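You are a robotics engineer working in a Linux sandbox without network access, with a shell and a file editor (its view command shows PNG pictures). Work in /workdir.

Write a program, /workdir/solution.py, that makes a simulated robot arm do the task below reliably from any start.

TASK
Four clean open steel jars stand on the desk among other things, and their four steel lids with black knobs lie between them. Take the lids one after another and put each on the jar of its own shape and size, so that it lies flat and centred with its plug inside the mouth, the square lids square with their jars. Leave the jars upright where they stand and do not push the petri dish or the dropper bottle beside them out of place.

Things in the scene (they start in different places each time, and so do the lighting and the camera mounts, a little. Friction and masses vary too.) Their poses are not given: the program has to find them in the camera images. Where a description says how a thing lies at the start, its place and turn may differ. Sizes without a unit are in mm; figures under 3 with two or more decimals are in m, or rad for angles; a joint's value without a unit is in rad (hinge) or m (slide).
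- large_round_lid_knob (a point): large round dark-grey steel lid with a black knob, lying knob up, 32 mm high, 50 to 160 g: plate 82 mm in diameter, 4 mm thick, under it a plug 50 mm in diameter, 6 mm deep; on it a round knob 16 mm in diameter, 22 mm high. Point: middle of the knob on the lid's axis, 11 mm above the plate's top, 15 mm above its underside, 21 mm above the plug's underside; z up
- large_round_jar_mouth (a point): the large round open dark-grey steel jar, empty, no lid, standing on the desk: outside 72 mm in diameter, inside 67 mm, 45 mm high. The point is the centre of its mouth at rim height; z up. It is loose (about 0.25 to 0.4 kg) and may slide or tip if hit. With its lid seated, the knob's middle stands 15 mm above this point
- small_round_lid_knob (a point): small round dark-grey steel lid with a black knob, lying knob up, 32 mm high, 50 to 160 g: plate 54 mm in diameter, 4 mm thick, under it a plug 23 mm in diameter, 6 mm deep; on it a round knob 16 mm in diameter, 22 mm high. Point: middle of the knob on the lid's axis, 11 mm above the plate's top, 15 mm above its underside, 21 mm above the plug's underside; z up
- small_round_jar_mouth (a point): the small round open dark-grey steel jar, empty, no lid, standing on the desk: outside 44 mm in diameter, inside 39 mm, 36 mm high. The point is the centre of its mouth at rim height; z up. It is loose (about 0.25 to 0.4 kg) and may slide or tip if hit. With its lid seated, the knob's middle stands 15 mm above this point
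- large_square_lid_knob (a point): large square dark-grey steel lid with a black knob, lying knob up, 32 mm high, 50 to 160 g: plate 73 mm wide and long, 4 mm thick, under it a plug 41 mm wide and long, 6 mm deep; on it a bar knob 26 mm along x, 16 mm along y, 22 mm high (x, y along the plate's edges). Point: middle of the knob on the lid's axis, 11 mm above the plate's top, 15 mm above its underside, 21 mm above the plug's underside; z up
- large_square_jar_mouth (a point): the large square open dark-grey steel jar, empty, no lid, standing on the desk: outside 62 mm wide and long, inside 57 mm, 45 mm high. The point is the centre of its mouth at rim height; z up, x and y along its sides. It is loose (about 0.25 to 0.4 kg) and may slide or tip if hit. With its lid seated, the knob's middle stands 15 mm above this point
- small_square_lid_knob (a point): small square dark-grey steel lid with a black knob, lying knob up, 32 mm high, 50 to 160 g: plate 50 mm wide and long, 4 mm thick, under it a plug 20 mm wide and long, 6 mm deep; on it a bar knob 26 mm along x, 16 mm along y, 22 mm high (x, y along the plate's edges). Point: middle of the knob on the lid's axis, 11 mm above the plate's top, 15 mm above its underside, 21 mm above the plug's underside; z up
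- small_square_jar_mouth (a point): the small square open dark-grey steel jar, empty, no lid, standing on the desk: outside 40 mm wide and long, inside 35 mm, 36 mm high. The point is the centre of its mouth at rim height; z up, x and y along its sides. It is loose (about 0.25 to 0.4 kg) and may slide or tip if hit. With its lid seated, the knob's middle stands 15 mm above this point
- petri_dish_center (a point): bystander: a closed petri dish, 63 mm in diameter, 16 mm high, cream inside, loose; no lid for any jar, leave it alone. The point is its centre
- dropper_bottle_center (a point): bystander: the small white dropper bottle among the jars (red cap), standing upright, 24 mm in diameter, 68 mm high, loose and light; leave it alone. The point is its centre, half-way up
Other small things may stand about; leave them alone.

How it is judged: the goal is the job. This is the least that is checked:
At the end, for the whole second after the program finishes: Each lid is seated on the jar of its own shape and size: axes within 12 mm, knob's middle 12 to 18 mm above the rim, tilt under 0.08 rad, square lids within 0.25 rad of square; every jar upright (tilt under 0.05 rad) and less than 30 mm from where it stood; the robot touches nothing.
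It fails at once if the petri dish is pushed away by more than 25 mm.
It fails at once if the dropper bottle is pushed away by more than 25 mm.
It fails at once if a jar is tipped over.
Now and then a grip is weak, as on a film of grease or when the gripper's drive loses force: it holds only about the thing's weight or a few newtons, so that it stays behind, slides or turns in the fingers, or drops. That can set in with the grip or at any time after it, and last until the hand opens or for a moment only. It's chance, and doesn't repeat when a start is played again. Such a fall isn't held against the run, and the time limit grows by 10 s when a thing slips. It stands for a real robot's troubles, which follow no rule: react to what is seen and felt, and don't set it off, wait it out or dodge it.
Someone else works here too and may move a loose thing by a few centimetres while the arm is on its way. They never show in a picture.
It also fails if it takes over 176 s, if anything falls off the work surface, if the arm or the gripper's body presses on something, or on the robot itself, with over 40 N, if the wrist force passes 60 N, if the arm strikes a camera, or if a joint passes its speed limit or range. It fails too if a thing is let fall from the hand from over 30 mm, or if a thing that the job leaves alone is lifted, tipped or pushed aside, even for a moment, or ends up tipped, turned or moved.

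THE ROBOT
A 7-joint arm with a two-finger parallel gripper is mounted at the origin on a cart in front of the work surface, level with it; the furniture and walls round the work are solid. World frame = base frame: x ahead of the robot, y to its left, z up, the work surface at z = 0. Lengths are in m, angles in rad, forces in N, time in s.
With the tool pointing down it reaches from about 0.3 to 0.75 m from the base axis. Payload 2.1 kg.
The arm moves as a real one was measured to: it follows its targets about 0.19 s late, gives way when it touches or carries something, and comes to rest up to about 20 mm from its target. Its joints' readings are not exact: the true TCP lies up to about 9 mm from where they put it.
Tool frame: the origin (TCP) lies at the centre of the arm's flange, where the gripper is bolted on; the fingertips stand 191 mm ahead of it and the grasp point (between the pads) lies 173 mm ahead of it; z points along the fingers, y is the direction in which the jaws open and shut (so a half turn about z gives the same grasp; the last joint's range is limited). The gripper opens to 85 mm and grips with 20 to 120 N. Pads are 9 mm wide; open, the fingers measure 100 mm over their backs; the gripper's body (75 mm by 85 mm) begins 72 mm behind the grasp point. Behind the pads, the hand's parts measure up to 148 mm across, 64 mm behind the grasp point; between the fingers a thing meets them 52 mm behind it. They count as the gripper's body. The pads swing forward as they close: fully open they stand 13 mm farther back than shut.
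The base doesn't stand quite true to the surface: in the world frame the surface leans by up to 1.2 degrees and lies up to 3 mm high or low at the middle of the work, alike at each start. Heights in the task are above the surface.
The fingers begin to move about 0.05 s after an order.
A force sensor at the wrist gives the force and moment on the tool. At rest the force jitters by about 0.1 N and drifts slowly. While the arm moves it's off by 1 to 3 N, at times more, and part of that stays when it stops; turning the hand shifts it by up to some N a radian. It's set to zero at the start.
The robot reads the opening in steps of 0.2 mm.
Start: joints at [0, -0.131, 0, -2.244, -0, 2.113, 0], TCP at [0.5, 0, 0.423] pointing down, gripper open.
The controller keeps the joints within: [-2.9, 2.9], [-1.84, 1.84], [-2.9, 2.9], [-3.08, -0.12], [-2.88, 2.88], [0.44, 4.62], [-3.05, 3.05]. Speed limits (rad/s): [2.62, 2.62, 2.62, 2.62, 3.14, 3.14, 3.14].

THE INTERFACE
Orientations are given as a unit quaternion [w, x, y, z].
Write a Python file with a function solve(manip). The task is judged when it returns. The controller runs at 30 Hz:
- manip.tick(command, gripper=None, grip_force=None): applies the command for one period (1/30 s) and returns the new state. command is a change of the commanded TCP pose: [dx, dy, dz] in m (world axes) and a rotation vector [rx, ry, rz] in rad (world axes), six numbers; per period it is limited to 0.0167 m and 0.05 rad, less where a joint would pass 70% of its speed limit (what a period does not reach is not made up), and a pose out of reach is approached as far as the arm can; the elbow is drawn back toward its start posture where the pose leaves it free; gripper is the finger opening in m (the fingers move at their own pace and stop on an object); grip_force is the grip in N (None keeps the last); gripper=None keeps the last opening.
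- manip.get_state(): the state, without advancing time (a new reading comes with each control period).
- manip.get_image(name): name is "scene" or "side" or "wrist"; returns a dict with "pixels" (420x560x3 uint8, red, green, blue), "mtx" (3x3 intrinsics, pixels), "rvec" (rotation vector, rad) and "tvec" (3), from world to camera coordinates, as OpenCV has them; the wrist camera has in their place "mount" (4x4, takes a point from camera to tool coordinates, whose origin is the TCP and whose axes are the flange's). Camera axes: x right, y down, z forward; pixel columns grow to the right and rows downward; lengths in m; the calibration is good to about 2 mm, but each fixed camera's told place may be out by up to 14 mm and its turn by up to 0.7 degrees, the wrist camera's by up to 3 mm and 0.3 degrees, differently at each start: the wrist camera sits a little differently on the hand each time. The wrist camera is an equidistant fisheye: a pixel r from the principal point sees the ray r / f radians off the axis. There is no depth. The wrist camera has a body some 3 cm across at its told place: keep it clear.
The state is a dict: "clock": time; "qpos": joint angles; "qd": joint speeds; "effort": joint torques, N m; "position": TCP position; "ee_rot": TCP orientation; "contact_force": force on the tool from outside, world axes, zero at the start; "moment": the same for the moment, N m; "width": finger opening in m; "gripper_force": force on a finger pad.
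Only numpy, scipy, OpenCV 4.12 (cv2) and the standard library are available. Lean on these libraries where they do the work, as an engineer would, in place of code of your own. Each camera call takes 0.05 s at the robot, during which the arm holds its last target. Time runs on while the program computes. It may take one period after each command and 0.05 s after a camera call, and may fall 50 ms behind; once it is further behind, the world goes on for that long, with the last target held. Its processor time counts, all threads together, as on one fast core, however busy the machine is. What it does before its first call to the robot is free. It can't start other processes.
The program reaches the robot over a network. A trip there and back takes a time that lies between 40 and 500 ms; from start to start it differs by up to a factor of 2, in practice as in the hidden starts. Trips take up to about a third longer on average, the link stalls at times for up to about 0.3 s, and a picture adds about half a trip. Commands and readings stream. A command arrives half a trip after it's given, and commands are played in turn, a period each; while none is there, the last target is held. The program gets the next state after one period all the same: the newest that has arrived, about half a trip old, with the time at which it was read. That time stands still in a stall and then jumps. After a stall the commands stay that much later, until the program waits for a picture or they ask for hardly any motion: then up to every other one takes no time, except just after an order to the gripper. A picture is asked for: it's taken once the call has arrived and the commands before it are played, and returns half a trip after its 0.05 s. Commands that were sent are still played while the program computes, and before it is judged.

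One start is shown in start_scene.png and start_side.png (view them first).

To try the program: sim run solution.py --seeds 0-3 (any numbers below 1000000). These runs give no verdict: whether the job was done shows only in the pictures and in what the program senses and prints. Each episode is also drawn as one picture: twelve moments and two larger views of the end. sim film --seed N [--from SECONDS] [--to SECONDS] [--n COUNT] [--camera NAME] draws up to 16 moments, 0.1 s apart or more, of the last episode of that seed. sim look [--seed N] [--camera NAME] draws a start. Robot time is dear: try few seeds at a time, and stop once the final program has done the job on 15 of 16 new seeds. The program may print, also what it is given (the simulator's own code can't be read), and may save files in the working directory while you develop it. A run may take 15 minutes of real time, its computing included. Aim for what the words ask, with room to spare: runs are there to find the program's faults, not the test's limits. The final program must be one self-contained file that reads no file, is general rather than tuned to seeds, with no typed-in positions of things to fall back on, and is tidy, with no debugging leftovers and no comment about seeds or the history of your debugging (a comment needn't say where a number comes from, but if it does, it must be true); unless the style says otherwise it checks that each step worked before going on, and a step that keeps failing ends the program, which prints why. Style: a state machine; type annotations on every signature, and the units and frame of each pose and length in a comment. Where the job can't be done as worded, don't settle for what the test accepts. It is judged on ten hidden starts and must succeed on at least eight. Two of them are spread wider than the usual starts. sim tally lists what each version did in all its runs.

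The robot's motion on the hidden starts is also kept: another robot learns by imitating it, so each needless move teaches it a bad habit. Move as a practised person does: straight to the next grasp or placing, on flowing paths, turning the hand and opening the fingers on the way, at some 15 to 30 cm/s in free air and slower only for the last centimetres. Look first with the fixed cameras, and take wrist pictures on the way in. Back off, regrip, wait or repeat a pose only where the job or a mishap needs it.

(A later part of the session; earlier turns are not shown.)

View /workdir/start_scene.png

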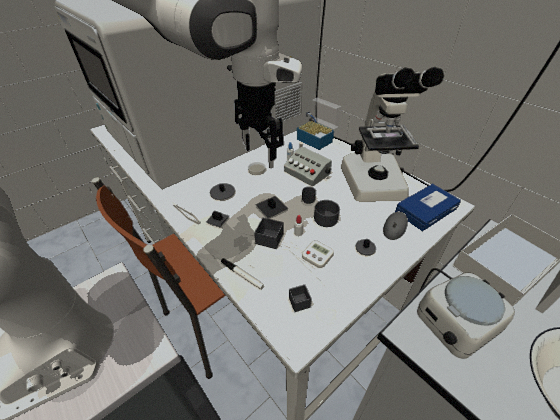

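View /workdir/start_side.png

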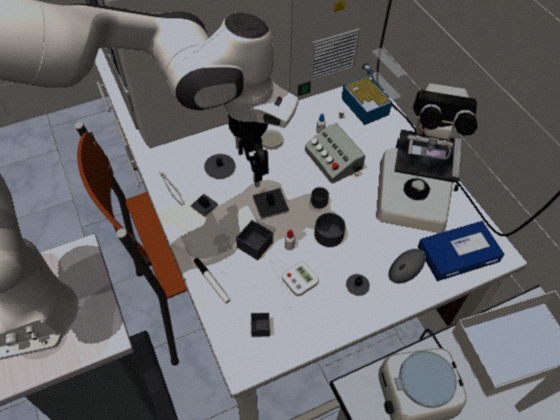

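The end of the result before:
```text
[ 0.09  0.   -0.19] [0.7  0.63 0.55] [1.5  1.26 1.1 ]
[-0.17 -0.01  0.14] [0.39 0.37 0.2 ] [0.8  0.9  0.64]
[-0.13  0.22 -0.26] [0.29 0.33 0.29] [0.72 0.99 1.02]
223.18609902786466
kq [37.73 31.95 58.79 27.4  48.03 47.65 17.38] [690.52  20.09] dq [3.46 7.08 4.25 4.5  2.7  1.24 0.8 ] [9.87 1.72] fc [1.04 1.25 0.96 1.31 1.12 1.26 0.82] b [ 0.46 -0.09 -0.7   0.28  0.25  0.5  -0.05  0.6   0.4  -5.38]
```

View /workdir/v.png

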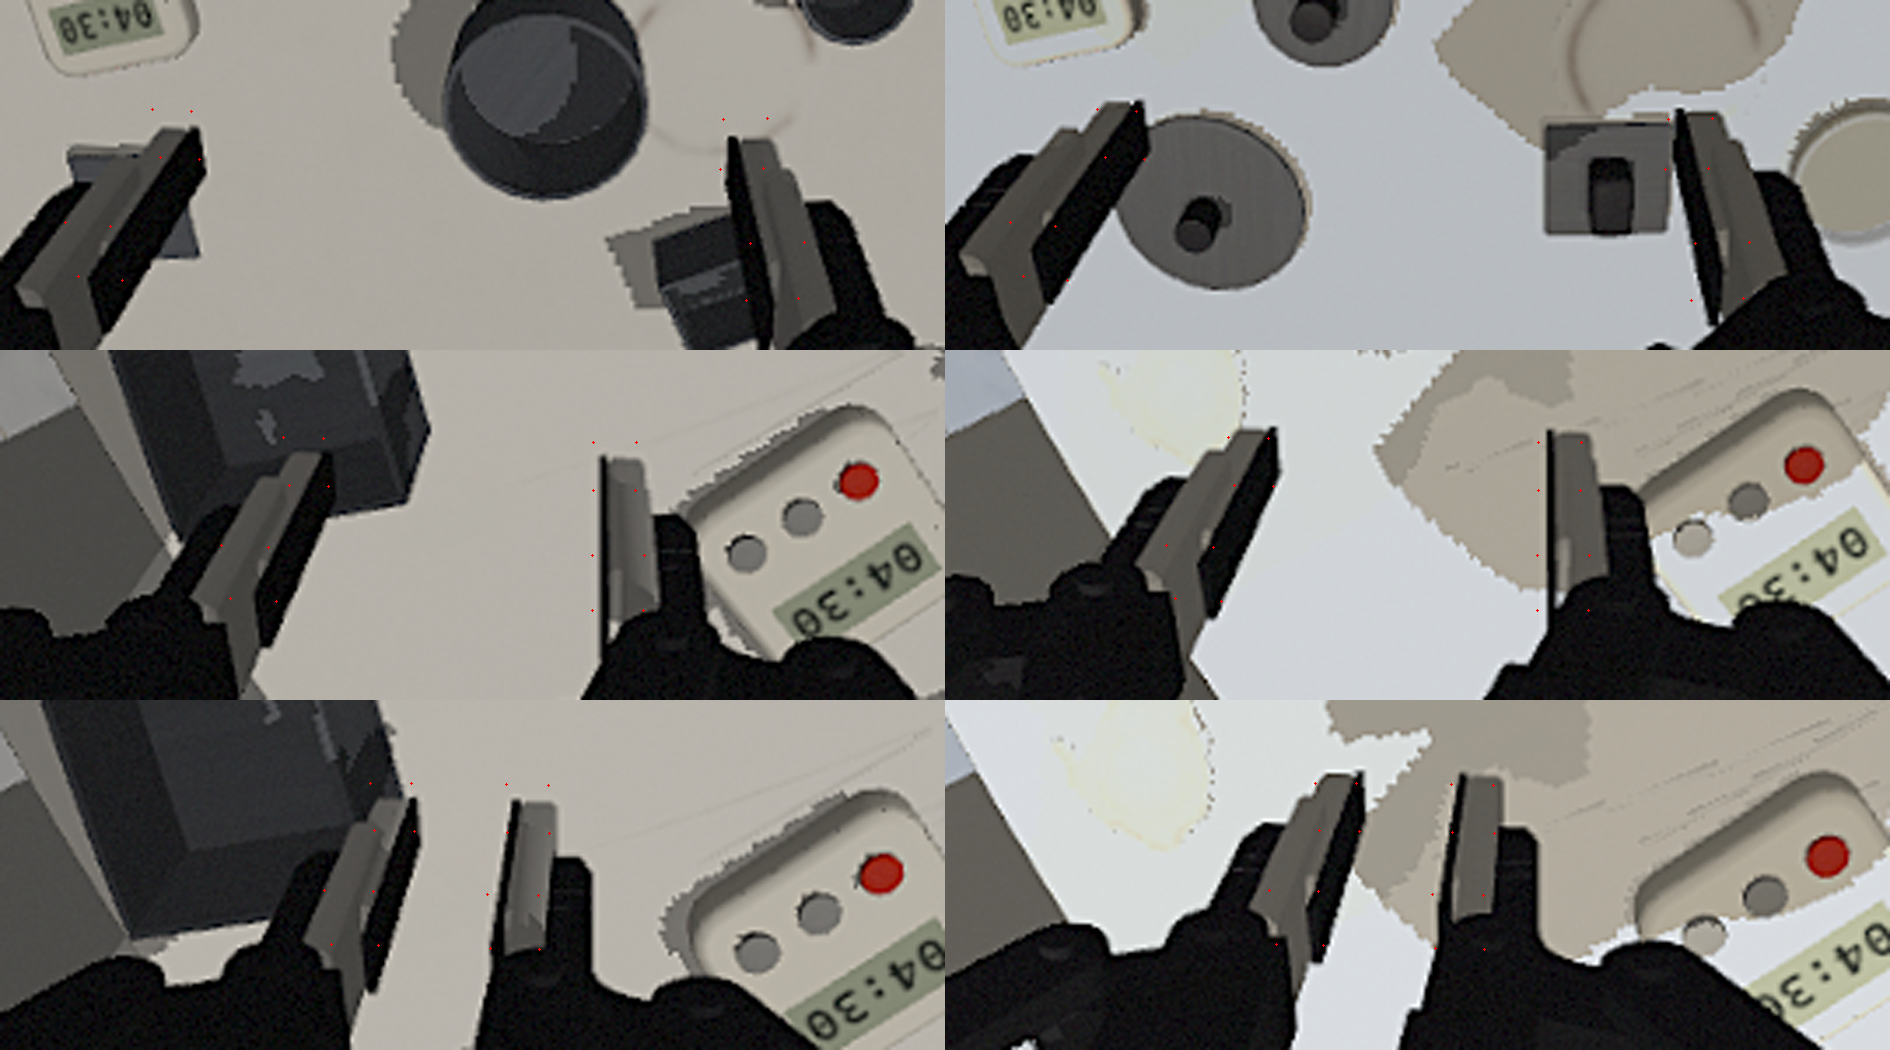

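```bash
cd /workdir; cat > part1.py <<'E'
"""Put four steel lids on the jars of their own shape and size.

All three cameras find the things once at the start. Then a state machine
takes each lid in turn: approach, grasp, carry, seat, release. The wrist camera
measures each lid and jar on the way in and checks the lid once it is let go.

Conventions: lengths in m, angles in rad, forces in N, times in s, image
quantities in px. A Pose is a 4x4 matrix that takes points from a body's frame
to the world (base) frame, unless its comment names another. A thing's frame
has its origin in the middle of its lowest face, z up. A twist is a shift (m)
followed by a rotation vector (rad), in world axes, about the body's origin.
"""

from __future__ import annotations

import itertools
from collections.abc import Callable, Iterable, Sequence
from enum import Enum, auto
from typing import Any, NamedTuple

import cv2
import numpy as np
from scipy.ndimage import maximum_filter1d
from scipy.optimize import least_squares, linear_sum_assignment
from scipy.spatial.transform import Rotation

Array = np.ndarray
Pose = np.ndarray


# ---------------------------------------------------------------- geometry


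def make_pose(position: Sequence[float], yaw: float = 0.0) -> Pose:
    """An upright pose at `position` (m), turned by `yaw` (rad) about z."""
    pose = np.eye(4)
    pose[:2, :2] = [[np.cos(yaw), -np.sin(yaw)], [np.sin(yaw), np.cos(yaw)]]
    pose[:3, 3] = position
    return pose


def yaw_of(pose: Pose) -> float:
    """Heading (rad, world) of the body's x axis."""
    return float(np.arctan2(pose[1, 0], pose[0, 0]))


def wrap(angle: float, period: float) -> float:
    """The smallest angle (rad) equal to `angle` modulo `period`."""
    return (angle + period / 2) % period - period / 2


def transform(pose: Pose, points: Array) -> Array:
    """Points (m, body frame) in the frame the pose is given in."""
    return points @ pose[:3, :3].T + pose[:3, 3]


def displaced(pose: Pose, twist: Array) -> Pose:
    """The pose after a twist."""
    result = pose.copy()
    result[:3, :3] = cv2.Rodrigues(twist[3:])[0] @ pose[:3, :3]
    result[:3, 3] += twist[:3]
    return result


def twist_between(start: Pose, end: Pose) -> Array:
    """The twist that takes `start` to `end`."""
    turn = Rotation.from_matrix(end[:3, :3] @ start[:3, :3].T).as_rotvec()
    return np.concatenate([end[:3, 3] - start[:3, 3], turn])


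def spacing(first: Pose, second: Pose) -> float:
    """Horizontal distance (m) between two poses."""
    return float(np.linalg.norm(first[:2, 3] - second[:2, 3]))


def box(x: Sequence[float], y: Sequence[float], z: Sequence[float]) -> Array:
    """Corners of a box, given its two bounds (m) along each axis."""
    return np.array(list(itertools.product(x, y, z)))


def prism(square: bool, width: float, bottom: float, top: float) -> Array:
    """Corners (m) of a square or round prism about the z axis."""
    radius = width / 2
    if square:
        return box((-radius, radius), (-radius, radius), (bottom, top))
    angles = np.linspace(0, 2 * np.pi, 48, endpoint=False)
    return np.array([(radius * np.cos(a), radius * np.sin(a), z)
                     for a in angles for z in (bottom, top)])


# -------------------------------------------------------------- the things

# Heights (m) in a lid's frame.
PLUG_DEPTH = 0.006
PLATE_TOP = 0.010
KNOB_TOP = 0.032
KNOB_WIDTH = 0.016  # m, of a round knob, and of a bar knob along the lid's y
BAR_LENGTH = 0.026  # m, of a bar knob along the lid's x


class Shape:
    """A body made of convex parts, each darker than what lies behind it."""

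    def __init__(self, name: str, square: bool, width: float,
                 parts: list[Array]) -> None:
        self.name = name
        self.square = square
        self.width = width  # m
        self.parts = parts  # corners, m, body frame; later ones hide earlier
        self.corners = np.vstack(parts)
        self.height = float(self.corners[:, 2].max())  # m
        self.radius = float(np.hypot(*self.corners[:, :2].T).max())  # m


def make_pair(name: str, plate: float, outside: float,
              height: float) -> tuple[Shape, Shape]:
    """A lid and its jar, from the plate's width and the jar's size (m)."""
    square = "square" in name
    knob = prism(square, KNOB_WIDTH, PLATE_TOP, KNOB_TOP)
    if square:
        knob[:, 0] *= BAR_LENGTH / KNOB_WIDTH
    lid_parts = [prism(square, plate, PLUG_DEPTH, PLATE_TOP), knob]
    jar_parts = [prism(square, outside, 0.0, height)]
    return (Shape(f"{name} lid", square, plate, lid_parts),
            Shape(f"{name} jar", square, outside, jar_parts))


JAR_OF = dict([
    make_pair("large round", 0.082, 0.072, 0.045),
    make_pair("small round", 0.054, 0.044, 0.036),
    make_pair("large square", 0.073, 0.062, 0.045),
    make_pair("small square", 0.050, 0.040, 0.036),
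])
LIDS = list(JAR_OF)
JARS = list(JAR_OF.values())

# The hand frame has its origin between the shut fingertips; x is the tool's x
# and z points back to the flange, so a hand that points down is upright.
HAND_IN_TOOL = make_pose((0, 0, 0.191)) @ np.diag([1.0, -1.0, -1.0, 1.0])
REACH = (0.27, 0.80)  # m from the base axis, where things are looked for


def fingertip_height(opening: float) -> float:
    """z (m, hand frame) of the tips, which swing back with `opening` (m)."""
    link, pivot = 0.057, 0.006  # m
    return float(np.sqrt(link**2 - pivot**2)
                 - np.sqrt(link**2 - (opening / 2 - pivot)**2))


def pad_shape(opening: float) -> Shape:
    """The two black finger pads (hand frame) at an `opening` (m)."""
    tip, face = fingertip_height(opening), opening / 2
    pad = np.vstack([box((-0.0045, 0.0045), (face, face + 0.001), (tip,)),
                     box((-0.0065, 0.0065), (face, face + 0.001), (tip + 0.038,))])
    return Shape("pads", True, opening, [pad, pad * [1, -1, 1]])


def hand_parts(opening: float) -> list[Array]:
    """Boxes (m, hand frame) round the gripper at an `opening` (m)."""
    tip, face = fingertip_height(opening), opening / 2
    finger = [box((-0.006, 0.006), (face, face + 0.008), (tip, 0.07)),
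              box((-0.008, 0.008), (face, face + 0.015), (tip + 0.018, 0.07)),
              box((-0.016, 0.016), (face, face + 0.045), (tip + 0.045, 0.11))]
    body = box((-0.038, 0.038), (-0.043, 0.043), (0.09, 0.13))
    return finger + [part * [1, -1, 1] for part in finger] + [body]


# ---------------------------------------------------------------- pictures


class View:
    """A grey picture together with its camera's pose and lens."""

    def __init__(self, image: dict[str, Any], pose: Pose, fisheye: bool) -> None:
        self.rgb = np.ascontiguousarray(image["pixels"])
        self.grey = cv2.cvtColor(self.rgb.astype(np.float32), cv2.COLOR_RGB2GRAY)
        self.focal = np.diag(image["mtx"])[:2]  # px
        self.centre = image["mtx"][:2, 2]  # px
        self.pose = pose  # camera to world
        self.fisheye = fisheye
        self.hidden = np.zeros(self.grey.shape, np.uint8)  # 1 where covered

    def project(self, points: Array) -> Array:
        """Pixels of points (m, world)."""
        local = (points - self.pose[:3, 3]) @ self.pose[:3, :3]
        radius = np.hypot(local[:, 0], local[:, 1]) + 1e-12
        if self.fisheye:
            scale = np.arctan2(radius, local[:, 2]) / radius
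        else:
            scale = 1 / local[:, 2]
        return local[:, :2] * scale[:, None] * self.focal + self.centre

    def rays(self, pixels: Array) -> Array:
        """Directions (world) in which the pixels look."""
        plane = (pixels - self.centre) / self.focal
        if self.fisheye:
            angle = np.linalg.norm(plane, axis=1, keepdims=True) + 1e-12
            plane = plane * np.tan(angle) / angle
        return np.column_stack([plane, np.ones(len(plane))]) @ self.pose[:3, :3].T

    def on_level(self, rays: Array, z: float) -> Array:
        """x, y (m, world) where rays from the camera meet the level `z` (m)."""
        eye = self.pose[:3, 3]
        return eye[:2] + rays[..., :2] * (z - eye[2]) / rays[..., 2:]

    def outline(self, corners: Array) -> tuple[Array, Array]:
        """Points (m, world) along the silhouette of a convex part below the
        camera, and the outward unit normal (image) at each."""
        flat = self.on_level(corners - self.pose[:3, 3], 0.0)
        hull = cv2.convexHull(np.float32(1000 * flat), returnPoints=False).ravel()
        loop = corners[np.append(hull, hull[0])]
        sides = np.linalg.norm(np.diff(self.project(loop), axis=0), axis=1)
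        ends = np.cumsum(sides)
        count = int(np.clip(ends[-1] / 2.5, 12, 160))
        along = (np.arange(count) + 0.5) * ends[-1] / count
        side = np.searchsorted(ends, along)
        run = loop[side + 1] - loop[side]
        points = loop[side + 1] - run * ((ends[side] - along) / sides[side])[:, None]
        tangents = self.project(points + 0.01 * run) - self.project(points)
        normals = tangents[:, ::-1] * [-1, 1]
        return points, normals / np.linalg.norm(normals, axis=1, keepdims=True)

    def cover(self, parts: Iterable[Array], pose: Pose) -> Array:
        """The mask of hidden pixels, with those behind the parts added."""
        mask = self.hidden.copy()
        for part in parts:
            points, _ = self.outline(transform(pose, part))
            polygon = np.int32(np.round(self.project(points)))
            cv2.fillPoly(mask, [polygon], 1)
            cv2.polylines(mask, [polygon], True, 1, 3)
        return mask


# ----------------------------------------------- fitting outlines to edges


class Fit(NamedTuple):
    """How well a shape's outline lies on a picture's edges."""

    pose: Pose
    match: float  # share of the visible outline that lies on an edge
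    visible: float  # share of the outline that is in plain view


def visible_outline(view: View, shape: Shape,
                    pose: Pose) -> tuple[Array, Array, float]:
    """Visible outline points (m, world), their normals, and their share."""
    points, normals, total = [], [], 0
    limit = np.array(view.grey.shape[::-1]) - 3
    for index, part in enumerate(shape.parts):
        rim, outward = view.outline(transform(pose, part))
        pixels = np.round(view.project(rim)).astype(int)
        keep = np.all((pixels > 2) & (pixels < limit), axis=1)
        hidden = view.cover(shape.parts[index + 1:], pose)
        keep[keep] = hidden[pixels[keep, 1], pixels[keep, 0]] == 0
        points.append(rim[keep])
        normals.append(outward[keep])
        total += len(rim)
    return np.vstack(points), np.vstack(normals), sum(map(len, points)) / total


def find_edges(view: View, pixels: Array, normals: Array,
               reach: int) -> tuple[Array, Array]:
    """Dark-to-light edges within `reach` (px) along each normal, in half-pixel
    bins: their offsets (px) and their strengths (0 to 1)."""
    steps = np.arange(-2 * reach - 2, 2 * reach + 3) / 2
    where = pixels[:, None] + normals[:, None] * steps[:, None]
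    profile = cv2.remap(view.grey, np.float32(where), None, cv2.INTER_CUBIC,
                        borderMode=cv2.BORDER_REPLICATE)
    slope = profile[:, 2:] - profile[:, :-2]
    before, peak, after = slope[:, :-2], slope[:, 1:-1], slope[:, 2:]
    is_edge = (peak > before) & (peak >= after)
    bend = np.where(is_edge, 2 * peak - before - after, 1.0) + 1e-6
    offsets = steps[2:-2] + is_edge * (after - before) / (4 * bend)
    contrast = peak / (np.abs(profile[:, 2:-2]) + 10.0)
    return offsets, is_edge * np.clip((contrast - 0.05) / 0.15, 0.0, 1.0)


def best_on_grid(strength: Array, jacobian: Array, span: Array) -> Array:
    """The twist within +-`span` that brings most outline points near an edge."""
    counts = np.round(span * np.abs(jacobian).max(axis=0) / 1.2).astype(int)
    axes = [np.arange(-n, n + 1) * s / max(n, 1) for n, s in zip(counts, span)]
    grid = np.stack(np.meshgrid(*axes), axis=-1).reshape(-1, 6)
    near = (maximum_filter1d(strength, 3) + maximum_filter1d(strength, 5))[::2]
    bins = (grid @ (2 * jacobian[::2].T) + near.shape[1] / 2).astype(int)
    bins = np.clip(bins, 0, near.shape[1] - 1)
    return grid[near[np.arange(len(near)), bins].sum(axis=1).argmax()]


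def fit_outline(view: View, shape: Shape, guess: Pose, span: Sequence[float],
                sigma: Sequence[float]) -> Fit:
    """Lay a shape's outline on the edges near `guess`.

    A coarse search covers the twists within +-`span`; robust least squares
    then refine the pose, with `sigma` as the guess's standard deviation.
    """
    free = np.array([1, 1, 1, 1, 1, shape.square])
    span, sigma = free * span, free * sigma + 1e-9
    prior = np.diag(1 / sigma**2)
    pose = guess
    for coarse in (True, False):
        points, normals, visible = visible_outline(view, shape, pose)
        if len(points) < 10:
            return Fit(guess, 0.0, 0.0)
        pixels = view.project(points)
        gradient = np.column_stack([  # px along the normal per m
            ((view.project(points + 1e-4 * axis) - pixels) * normals).sum(axis=1)
            for axis in np.eye(3)]) / 1e-4
        jacobian = np.hstack([gradient, np.cross(points - pose[:3, 3], gradient)])
        reach = 3 + coarse * int((np.abs(jacobian) @ span).max())
        offsets, strength = find_edges(view, pixels, normals, reach)
        twist = best_on_grid(strength, jacobian, span) if coarse else np.zeros(6)
        pull = prior @ twist_between(pose, guess)
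        for blur in (1.2, 0.9) if coarse else (0.8, 0.6, 0.5, 0.5):
            error = offsets - (jacobian @ twist)[:, None]
            weight = strength * np.exp(-0.5 * (error / blur)**2)
            weight /= weight.sum(axis=1, keepdims=True) + 0.3
            twist = np.linalg.solve(
                (jacobian.T * weight.sum(axis=1)) @ jacobian + prior,
                jacobian.T @ (weight * offsets).sum(axis=1) + pull)
        pose = displaced(pose, twist)
    on_edge = (strength * np.exp(-0.5 * (error / 0.7)**2)).max(axis=1)
    return Fit(pose, float(on_edge.mean()), visible)


# ------------------------------------------------------ surveying the desk

# Twists for things that stand on the desk, seen from afar.
FAR_SPAN = (0.004, 0.004, 0, 0, 0, 0.1)
FAR_SIGMA = (0.01, 0.01, 0.002, 0, 0, 0.3)

Sighting = tuple[Shape, Fit]


def dark_patches(view: View, level: float) -> list[Array]:
    """Outlines (x, y in m, world) of the compact dark patches within reach,
    cast on the `level` (m, world z)."""
    patches: list[Array] = []
    known: list[Array] = []
    smooth = cv2.GaussianBlur(view.grey, (0, 0), 0.6)
    for threshold in np.geomspace(150, 14, 16):
        dark = np.uint8((smooth < threshold) & (view.hidden == 0))
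        dark = cv2.morphologyEx(dark, cv2.MORPH_OPEN, np.ones((3, 3), np.uint8))
        for contour in cv2.findContours(dark, cv2.RETR_LIST,
                                        cv2.CHAIN_APPROX_SIMPLE)[0]:
            area = -cv2.contourArea(contour, oriented=True)  # holes negative
            if not 60 < area < 25000:
                continue
            hull = cv2.convexHull(contour)
            bounds = np.array(cv2.boundingRect(hull))
            if (area < 0.85 * cv2.contourArea(hull)
                    or any(np.abs(bounds - b).max() <= 2 for b in known)):
                continue
            patch = view.on_level(view.rays(hull[:, 0]), level)
            if (REACH[0] < np.linalg.norm(patch.mean(axis=0)) < REACH[1]
                    and 0.03 < np.ptp(patch, axis=0).min() < 0.15):
                known.append(bounds)
                patches.append(patch)
    return patches


def lay_on_patch(view: View, shape: Shape, patch: Array,
                 level: float) -> tuple[float, Pose]:
    """The misfit (m) and the pose of a shape that stands on the `level`
    (m, world z) so that its silhouette best covers a patch."""
    angles = np.linspace(0, 2 * np.pi, 24, endpoint=False)
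    compass = np.array([np.cos(angles), np.sin(angles)])
    extent = (patch @ compass).max(axis=0)
    yaws = np.arange(0, np.pi / 2, 0.13) if shape.square else np.zeros(1)
    turned = np.array([transform(make_pose((0, 0, level), yaw), shape.corners)
                       for yaw in yaws]) - view.pose[:3, 3]
    places = np.zeros((len(yaws), 3))
    places[:, :2] = patch.mean(axis=0)
    for _ in range(3):
        cast = view.on_level(turned + places[:, None], level)
        misfit = extent - (cast @ compass).max(axis=1)
        places[:, :2] += misfit @ compass.T * 2 / len(angles)
    rms = np.sqrt((misfit**2).mean(axis=1))
    best = rms.argmin()
    return float(rms[best]), make_pose((*places[best, :2], level), yaws[best])


def sight(view: View, shapes: Sequence[Shape], level: float = 0.0) -> list[Sighting]:
    """Where in a picture the shapes may stand on the `level` (m, world z)."""
    guesses = [(*lay_on_patch(view, shape, patch, level), shape)
               for patch in dark_patches(view, level) for shape in shapes]
    found: list[Sighting] = []
    for misfit, pose, shape in sorted(guesses, key=lambda guess: guess[0]):
        if misfit < 0.005 and not any(
                other is shape and spacing(fit.pose, pose) < 0.01
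                for other, fit in found):
            fit = fit_outline(view, shape, pose, FAR_SPAN, FAR_SIGMA)
            if fit.match * fit.visible > 0.45:
                found.append((shape, fit))
    return found


def align(view: View, own: list[Sighting], reference: list[Sighting]) -> Pose:
    """The correction (world to world) to a fixed camera's told pose that
    brings its sightings onto those of the wrist camera."""
    pairs = [(a, b) for shape, a in own for other, b in reference
             if shape is other and spacing(a.pose, b.pose) < 0.05]
    if not pairs:
        return np.eye(4)
    seen = view.project(np.array([a.pose[:3, 3] for a, _ in pairs]))
    places = np.array([b.pose[:3, 3] for _, b in pairs])
    weights = np.array([[a.match * b.match] for a, b in pairs])
    sigma = np.repeat([0.012, 0.012], 3)

    def correction(twist: Array) -> Pose:
        return displaced(view.pose, twist * sigma) @ np.linalg.inv(view.pose)

    def residuals(twist: Array) -> Array:
        pixels = view.project(transform(np.linalg.inv(correction(twist)), places))
        return np.append(2 * weights * (pixels - seen), twist)

    return correction(least_squares(residuals, np.zeros(6), loss="soft_l1").x)


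def identify(views: Sequence[View], guesses: Iterable[tuple[Shape, Pose]],
             shapes: Sequence[Shape]) -> dict[Shape, Pose]:
    """Test the guesses in all views and give each shape a site of its own.
    Poses come from the first of the views that shows the thing well."""
    sites: list[Pose] = []
    best: dict[tuple[int, int], tuple[float, Pose]] = {}
    for shape, pose in guesses:
        site = next((i for i, other in enumerate(sites)
                     if spacing(other, pose) < 0.035), len(sites))
        if site == len(sites):
            sites.append(pose)
        key = (shapes.index(shape), site)
        if key in best and best[key][0] > 0.6:
            continue
        fits = [fit_outline(view, shape, pose, FAR_SPAN, FAR_SIGMA) for view in views]
        merits = [max(fit.match - 0.35, 0.0) * fit.visible for fit in fits]
        if sum(merits) > best.get(key, (0.25,))[0]:
            good = next(fit for fit, merit in zip(fits, merits)
                        if merit > 0.6 * max(merits))
            best[key] = (sum(merits), good.pose)
    table = np.zeros((len(shapes), len(sites)))
    for key, (merit, _) in best.items():
        table[key] = merit
    identify.table = table #DBG
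    return {shapes[row]: best[row, site][1]
            for row, site in zip(*linear_sum_assignment(table, maximize=True))
            if (row, site) in best}
E
cat > t1.py <<'E'
from part1 import *
import pickle,glob,time
np.set_printoptions(precision=2,suppress=True,linewidth=200)
def hand(s):
    T=np.eye(4);T[:3,:3]=Rotation.from_quat(s['ee_rot'],scalar_first=True).as_matrix();T[:3,3]=s['position'];return T@HAND_IN_TOOL
def fixed(im):
    T=np.eye(4);T[:3,:3]=cv2.Rodrigues(im['rvec'])[0];T[:3,3]=im['tvec'];return View(im,np.linalg.inv(T),False)
def draw(v,items,k=1):
    g=cv2.resize((255*(v.rgb[...,::-1]/255)**.7).astype('u1'),None,fx=k,fy=k,interpolation=cv2.INTER_CUBIC)
    for sh,p in items:
        for u in v.project(visible_outline(v,sh,p)[0]): cv2.circle(g,tuple(((u+.5)*k).astype(int)),0 if k<2 else 1,(0,0,255) if 'lid' in sh.name else (0,255,0),-1)
    return g
def wrist(im,s,pr=True):
    H=hand(s); v=View(im,H@np.linalg.inv(HAND_IN_TOOL)@im['mount'],True)
    f=fit_outline(v,pad_shape(s['width']),H,(.004,.004,0,0,0,0),(.002,.002,.0015,0,0,0))
    v.pad=draw(v,[(pad_shape(s['width']),f.pose)],3)[700:1020,330:1150]
    if pr: print('  pads %.3f'%s['width'],H[:3,:3].T@(f.pose-H)[:3,3]*1e3,'%.2f'%f.match)
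    v.pose=H@np.linalg.inv(f.pose)@v.pose; v.hidden=v.cover(hand_parts(s['width']),H); return v
if __name__=='__main__':
  out=[];pads=[]
  for fn in sorted(glob.glob('data/?_*.pkl')):
    d=pickle.load(open(fn,'rb')); t=time.process_time(); print(fn)
    w=wrist(d['wrist'],d['state']); pads.append(w.pad)
    S=LIDS+JARS; ref=sight(w,S); g=[(s,f.pose) for s,f in ref]; views=[w]
    for n in ('side','scene'):
        v=fixed(d[n]); own=sight(v,S); C=align(v,own,ref); v.pose=C@v.pose; views.append(v)
        for s,f in own:
            P=C@f.pose; g.append((s,make_pose((*v.on_level(P[:3,3]-v.pose[:3,3],0),0),yaw_of(P))))
    r=identify(views,g,S); T=np.sort(identify.table,1)
    print('  ',len(r),len(g),'%.2fs'%(time.process_time()-t),T[:,-1],T[:,-2])
    if len(r)==8: print('   ymax %.3f xmax %.3f gap %.3f'%(max(p[1,3] for p in r.values()),max(p[0,3] for p in r.values()),min(spacing(r[l],r[j])-j.radius for l in LIDS for j in JARS)),np.array([p[2,3] for p in r.values()])*1e3)
    for im,s in d.get('pics',[])[:4]: wrist(im,s)
    out.append(draw(views[1],r.items(),1.5)[120:560,220:620]); 
  cv2.imwrite('v.png',np.vstack([np.hstack(out[i:i+5]) for i in range(0,20,5)]))
  cv2.imwrite('v2.png',np.vstack([np.hstack(pads[i:i+2]) for i in range(0,8,2)]))
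E
python3 t1.py
```

View /workdir/v.png

View /workdir/v2.png

```text
data/i_92713878.pkl
  pads 0.085 [ 0.63 -0.2   1.36] 0.65
   8 24 1.23s [0.79 0.75 1.36 0.56 1.7  1.57 1.13 1.8 ] [0.   0.28 0.   0.   0.   0.38 0.   0.  ]
   ymax 0.222 xmax 0.699 gap 0.089 [ 0.4   0.13 -0.59 -0.28 -2.56 -0.58  0.38 -1.72]
  pads 0.045 [ 0.51 -0.18  1.5 ] 0.73
  pads 0.045 [ 0.51 -0.15  1.45] 0.73
  pads 0.016 [ 1.73 -0.75  0.69] 0.55
  pads 0.045 [ 0.51 -0.17  0.93] 0.73
data/i_98237236.pkl
  pads 0.085 [0.41 1.46 2.4 ] 0.61
   8 33 1.37s [1.49 1.18 1.11 0.88 1.16 1.44 1.36 1.57] [0.31 0.41 0.   0.   0.4  0.46 0.29 0.6 ]
   ymax 0.292 xmax 0.668 gap 0.091 [-4.34 -0.43 -5.76  1.15 -0.61 -2.28 -0.31 -0.1 ]
  pads 0.045 [-0.06  1.5   2.21] 0.67
  pads 0.045 [0.22 1.52 2.18] 0.71
  pads 0.016 [1.82 0.81 0.26] 0.63
  pads 0.045 [-0.1   1.52  2.26] 0.69
data/p_80265796.pkl
  pads 0.085 [ 2.5   1.4  -0.63] 0.65
   8 35 1.58s [1.56 1.4  1.56 1.23 1.71 1.11 1.57 1.54] [0.   0.   0.   0.28 0.35 0.49 0.55 0.72]
   ymax 0.161 xmax 0.703 gap 0.062 [-5.62 -1.3   2.65 -1.77  1.41 -0.22  0.02 -0.02]
data/p_81378379.pkl
  pads 0.085 [-0.81  0.14  1.9 ] 0.60
   8 27 1.15s [0.95 1.38 1.28 0.84 1.16 0.8  1.27 1.15] [0.   0.39 0.   0.   0.   0.53 0.51 0.57]
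   ymax 0.257 xmax 0.711 gap 0.108 [-0.42  0.64 -4.22 -0.2  -7.97 -0.21 -0.71 -0.26]
data/p_82818574.pkl
  pads 0.085 [ 0.7  -1.1   0.59] 0.65
   8 28 1.50s [1.56 1.31 1.16 0.7  0.94 1.36 1.6  1.38] [0.31 0.34 0.   0.33 0.45 0.65 0.   0.4 ]
   ymax 0.262 xmax 0.682 gap 0.089 [ 3.25 -4.67 -1.43 -0.05 -0.92 -3.4  -3.18 -0.08]
data/p_85024142.pkl
  pads 0.085 [0.4  2.08 1.18] 0.62
   8 36 1.59s [1.02 0.89 0.81 1.39 1.21 1.45 1.78 1.86] [0.34 0.27 0.45 0.   0.   0.57 0.   0.66]
   ymax 0.204 xmax 0.656 gap 0.099 [-0.08 -0.1   0.99  1.93 -0.66 -2.32  0.27 -0.48]
data/p_88475078.pkl
  pads 0.085 [1.81 0.   1.89] 0.63
   8 34 1.72s [1.62 1.13 0.94 1.11 1.1  1.31 1.77 1.77] [0.   0.55 0.   0.4  0.   0.61 0.   0.72]
   ymax 0.225 xmax 0.674 gap 0.073 [ 4.31 -1.12  0.27  0.07 -0.61 -2.45 -1.88 -1.7 ]
data/p_89675033.pkl
  pads 0.085 [-0.2  -2.23  2.36] 0.63
   8 35 1.48s [1.59 1.53 1.52 1.43 1.65 1.52 1.8  1.57] [0.26 0.43 0.33 0.   0.   0.57 0.78 0.59]
   ymax 0.239 xmax 0.589 gap 0.068 [ 5.65  0.58 -2.98  1.46 -9.32 -2.21  1.51 -0.54]
data/p_92129760.pkl
  pads 0.085 [ 1.5  -1.48  1.24] 0.66
   8 32 1.40s [1.21 1.52 0.73 0.82 1.46 1.31 1.07 1.19] [0.   0.33 0.   0.   0.26 0.56 0.   0.49]
   ymax 0.266 xmax 0.703 gap 0.076 [-2.87  0.24  0.13  1.57 -5.94 -3.07 -0.47 -0.13]
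data/p_92584628.pkl
  pads 0.085 [1.49 1.38 1.11] 0.63
   8 33 1.36s [0.92 0.88 0.97 0.7  1.4  1.41 1.36 1.61] [0.   0.   0.   0.   0.4  0.96 0.36 0.56]
   ymax 0.252 xmax 0.687 gap 0.083 [ 0.31  0.21  6.   -2.46 -1.97 -2.87 -0.31 -3.05]
data/p_93861625.pkl
  pads 0.085 [1.44 1.16 0.89] 0.64
   8 33 1.30s [0.95 1.41 1.01 0.86 1.61 1.57 1.43 1.65] [0.36 0.39 0.   0.   0.   0.82 0.   0.45]
   ymax 0.209 xmax 0.696 gap 0.073 [ 0.27  1.19 -0.04  0.01 -1.54 -1.96 -2.04  0.3 ]
data/p_95456316.pkl
  pads 0.085 [0.19 1.75 1.14] 0.63
   8 29 1.48s [1.41 1.3  0.96 0.76 1.59 1.5  1.81 1.41] [0.   0.32 0.34 0.3  0.27 0.41 0.   0.49]
   ymax 0.207 xmax 0.656 gap 0.055 [-6.12 -0.97  0.06 -0.58  0.47 -0.69  0.06 -0.78]
data/p_95825811.pkl
  pads 0.085 [-1.17  0.06  1.63] 0.62
   8 31 1.36s [1.54 1.25 1.41 0.77 1.31 0.78 1.25 1.74] [0.   0.47 0.   0.35 0.35 0.39 0.   0.6 ]
   ymax 0.243 xmax 0.665 gap 0.066 [ 3.34 -0.68  0.27 -0.09 -5.02 -0.05  0.05 -1.55]
data/p_96581634.pkl
  pads 0.085 [1.75 0.91 1.9 ] 0.60
   8 31 1.34s [0.96 1.43 0.7  0.62 1.59 1.63 1.55 1.41] [0.   0.47 0.   0.   0.37 0.57 0.46 0.53]
   ymax 0.228 xmax 0.703 gap 0.100 [ 0.18  1.07  0.28  0.24 -0.72 -2.91 -4.61 -0.88]
data/p_97122468.pkl
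  pads 0.085 [ 0.99 -0.52  1.19] 0.65
   8 30 1.53s [1.17 1.28 1.54 1.28 1.3  1.37 1.33 1.83] [0.   0.   0.   0.   0.   0.4  0.49 0.71]
   ymax 0.190 xmax 0.664 gap 0.083 [-3.96 -2.12  3.61 -0.01 -0.53 -4.29  0.05 -0.57]
data/p_98432100.pkl
  pads 0.085 [ 2.06 -1.36 -0.16] 0.65
   8 28 1.28s [0.96 1.   1.43 1.04 1.64 1.12 1.8  1.87] [0.3  0.4  0.   0.   0.   0.47 0.   0.55]
   ymax 0.281 xmax 0.703 gap 0.079 [-0.19 -2.71 -4.87 -1.06 -3.62 -0.36 -2.18 -1.2 ]
data/q_85571868.pkl
  pads 0.085 [0.21 0.6  1.9 ] 0.65
   8 29 1.24s [1.48 1.42 0.92 0.61 1.4  1.46 1.75 1.19] [0.45 0.32 0.   0.   0.   0.51 0.25 0.48]
   ymax 0.216 xmax 0.697 gap 0.078 [-1.47  0.78 -0.32  0.02 -4.51 -0.94 -2.05 -0.09]
  pads 0.045 [-0.12  0.73  2.21] 0.75
  pads 0.045 [-0.2   0.72  1.87] 0.74
  pads 0.016 [ 1.32 -0.01  0.15] 0.61
  pads 0.045 [-0.26  0.72  1.85] 0.75
data/q_87866439.pkl
  pads 0.085 [2.63 0.98 0.22] 0.65
   8 39 1.64s [1.57 1.06 0.96 0.72 1.42 1.37 1.81 1.15] [0.29 0.42 0.28 0.48 0.55 0.45 0.39 0.66]
   ymax 0.214 xmax 0.681 gap 0.083 [-0.51 -4.   -1.37 -0.09 -3.12 -4.    2.94 -0.16]
  pads 0.045 [2.16 1.07 0.77] 0.72
  pads 0.045 [2.24 1.07 0.69] 0.74
  pads 0.016 [2.81 0.74 0.99] 0.61
  pads 0.045 [2.03 1.06 0.5 ] 0.72
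data/q_91316486.pkl
  pads 0.085 [-0.11  0.64 -1.1 ] 0.61
   8 35 1.52s [1.65 1.56 1.57 0.69 1.46 1.34 1.78 1.74] [0.   0.37 0.26 0.   0.41 0.6  0.56 0.62]
   ymax 0.236 xmax 0.619 gap 0.072 [-0.88  0.3  -2.53  0.13 -5.98 -0.44  1.28 -2.4 ]
  pads 0.045 [-0.41  0.65 -0.11] 0.76
  pads 0.045 [-0.39  0.66 -0.17] 0.76
  pads 0.016 [0.21 0.37 0.18] 0.59
  pads 0.045 [-0.55  0.66 -0.13] 0.75
data/q_94038359.pkl
  pads 0.085 [-1.78  1.25 -0.35] 0.65
   8 33 1.45s [1.17 1.39 1.22 0.88 1.36 1.34 1.8  1.74] [0.   0.46 0.   0.5  0.   0.62 0.5  0.5 ]
   ymax 0.270 xmax 0.655 gap 0.076 [-0.2  -1.14 -5.67 -0.05 -8.17 -4.58  2.13 -2.71]
  pads 0.045 [-2.11  1.37  1.  ] 0.73
  pads 0.045 [-2.21  1.36  0.41] 0.73
  pads 0.016 [-0.91  0.82 -0.66] 0.62
  pads 0.045 [-2.17  1.37  0.49] 0.74
```

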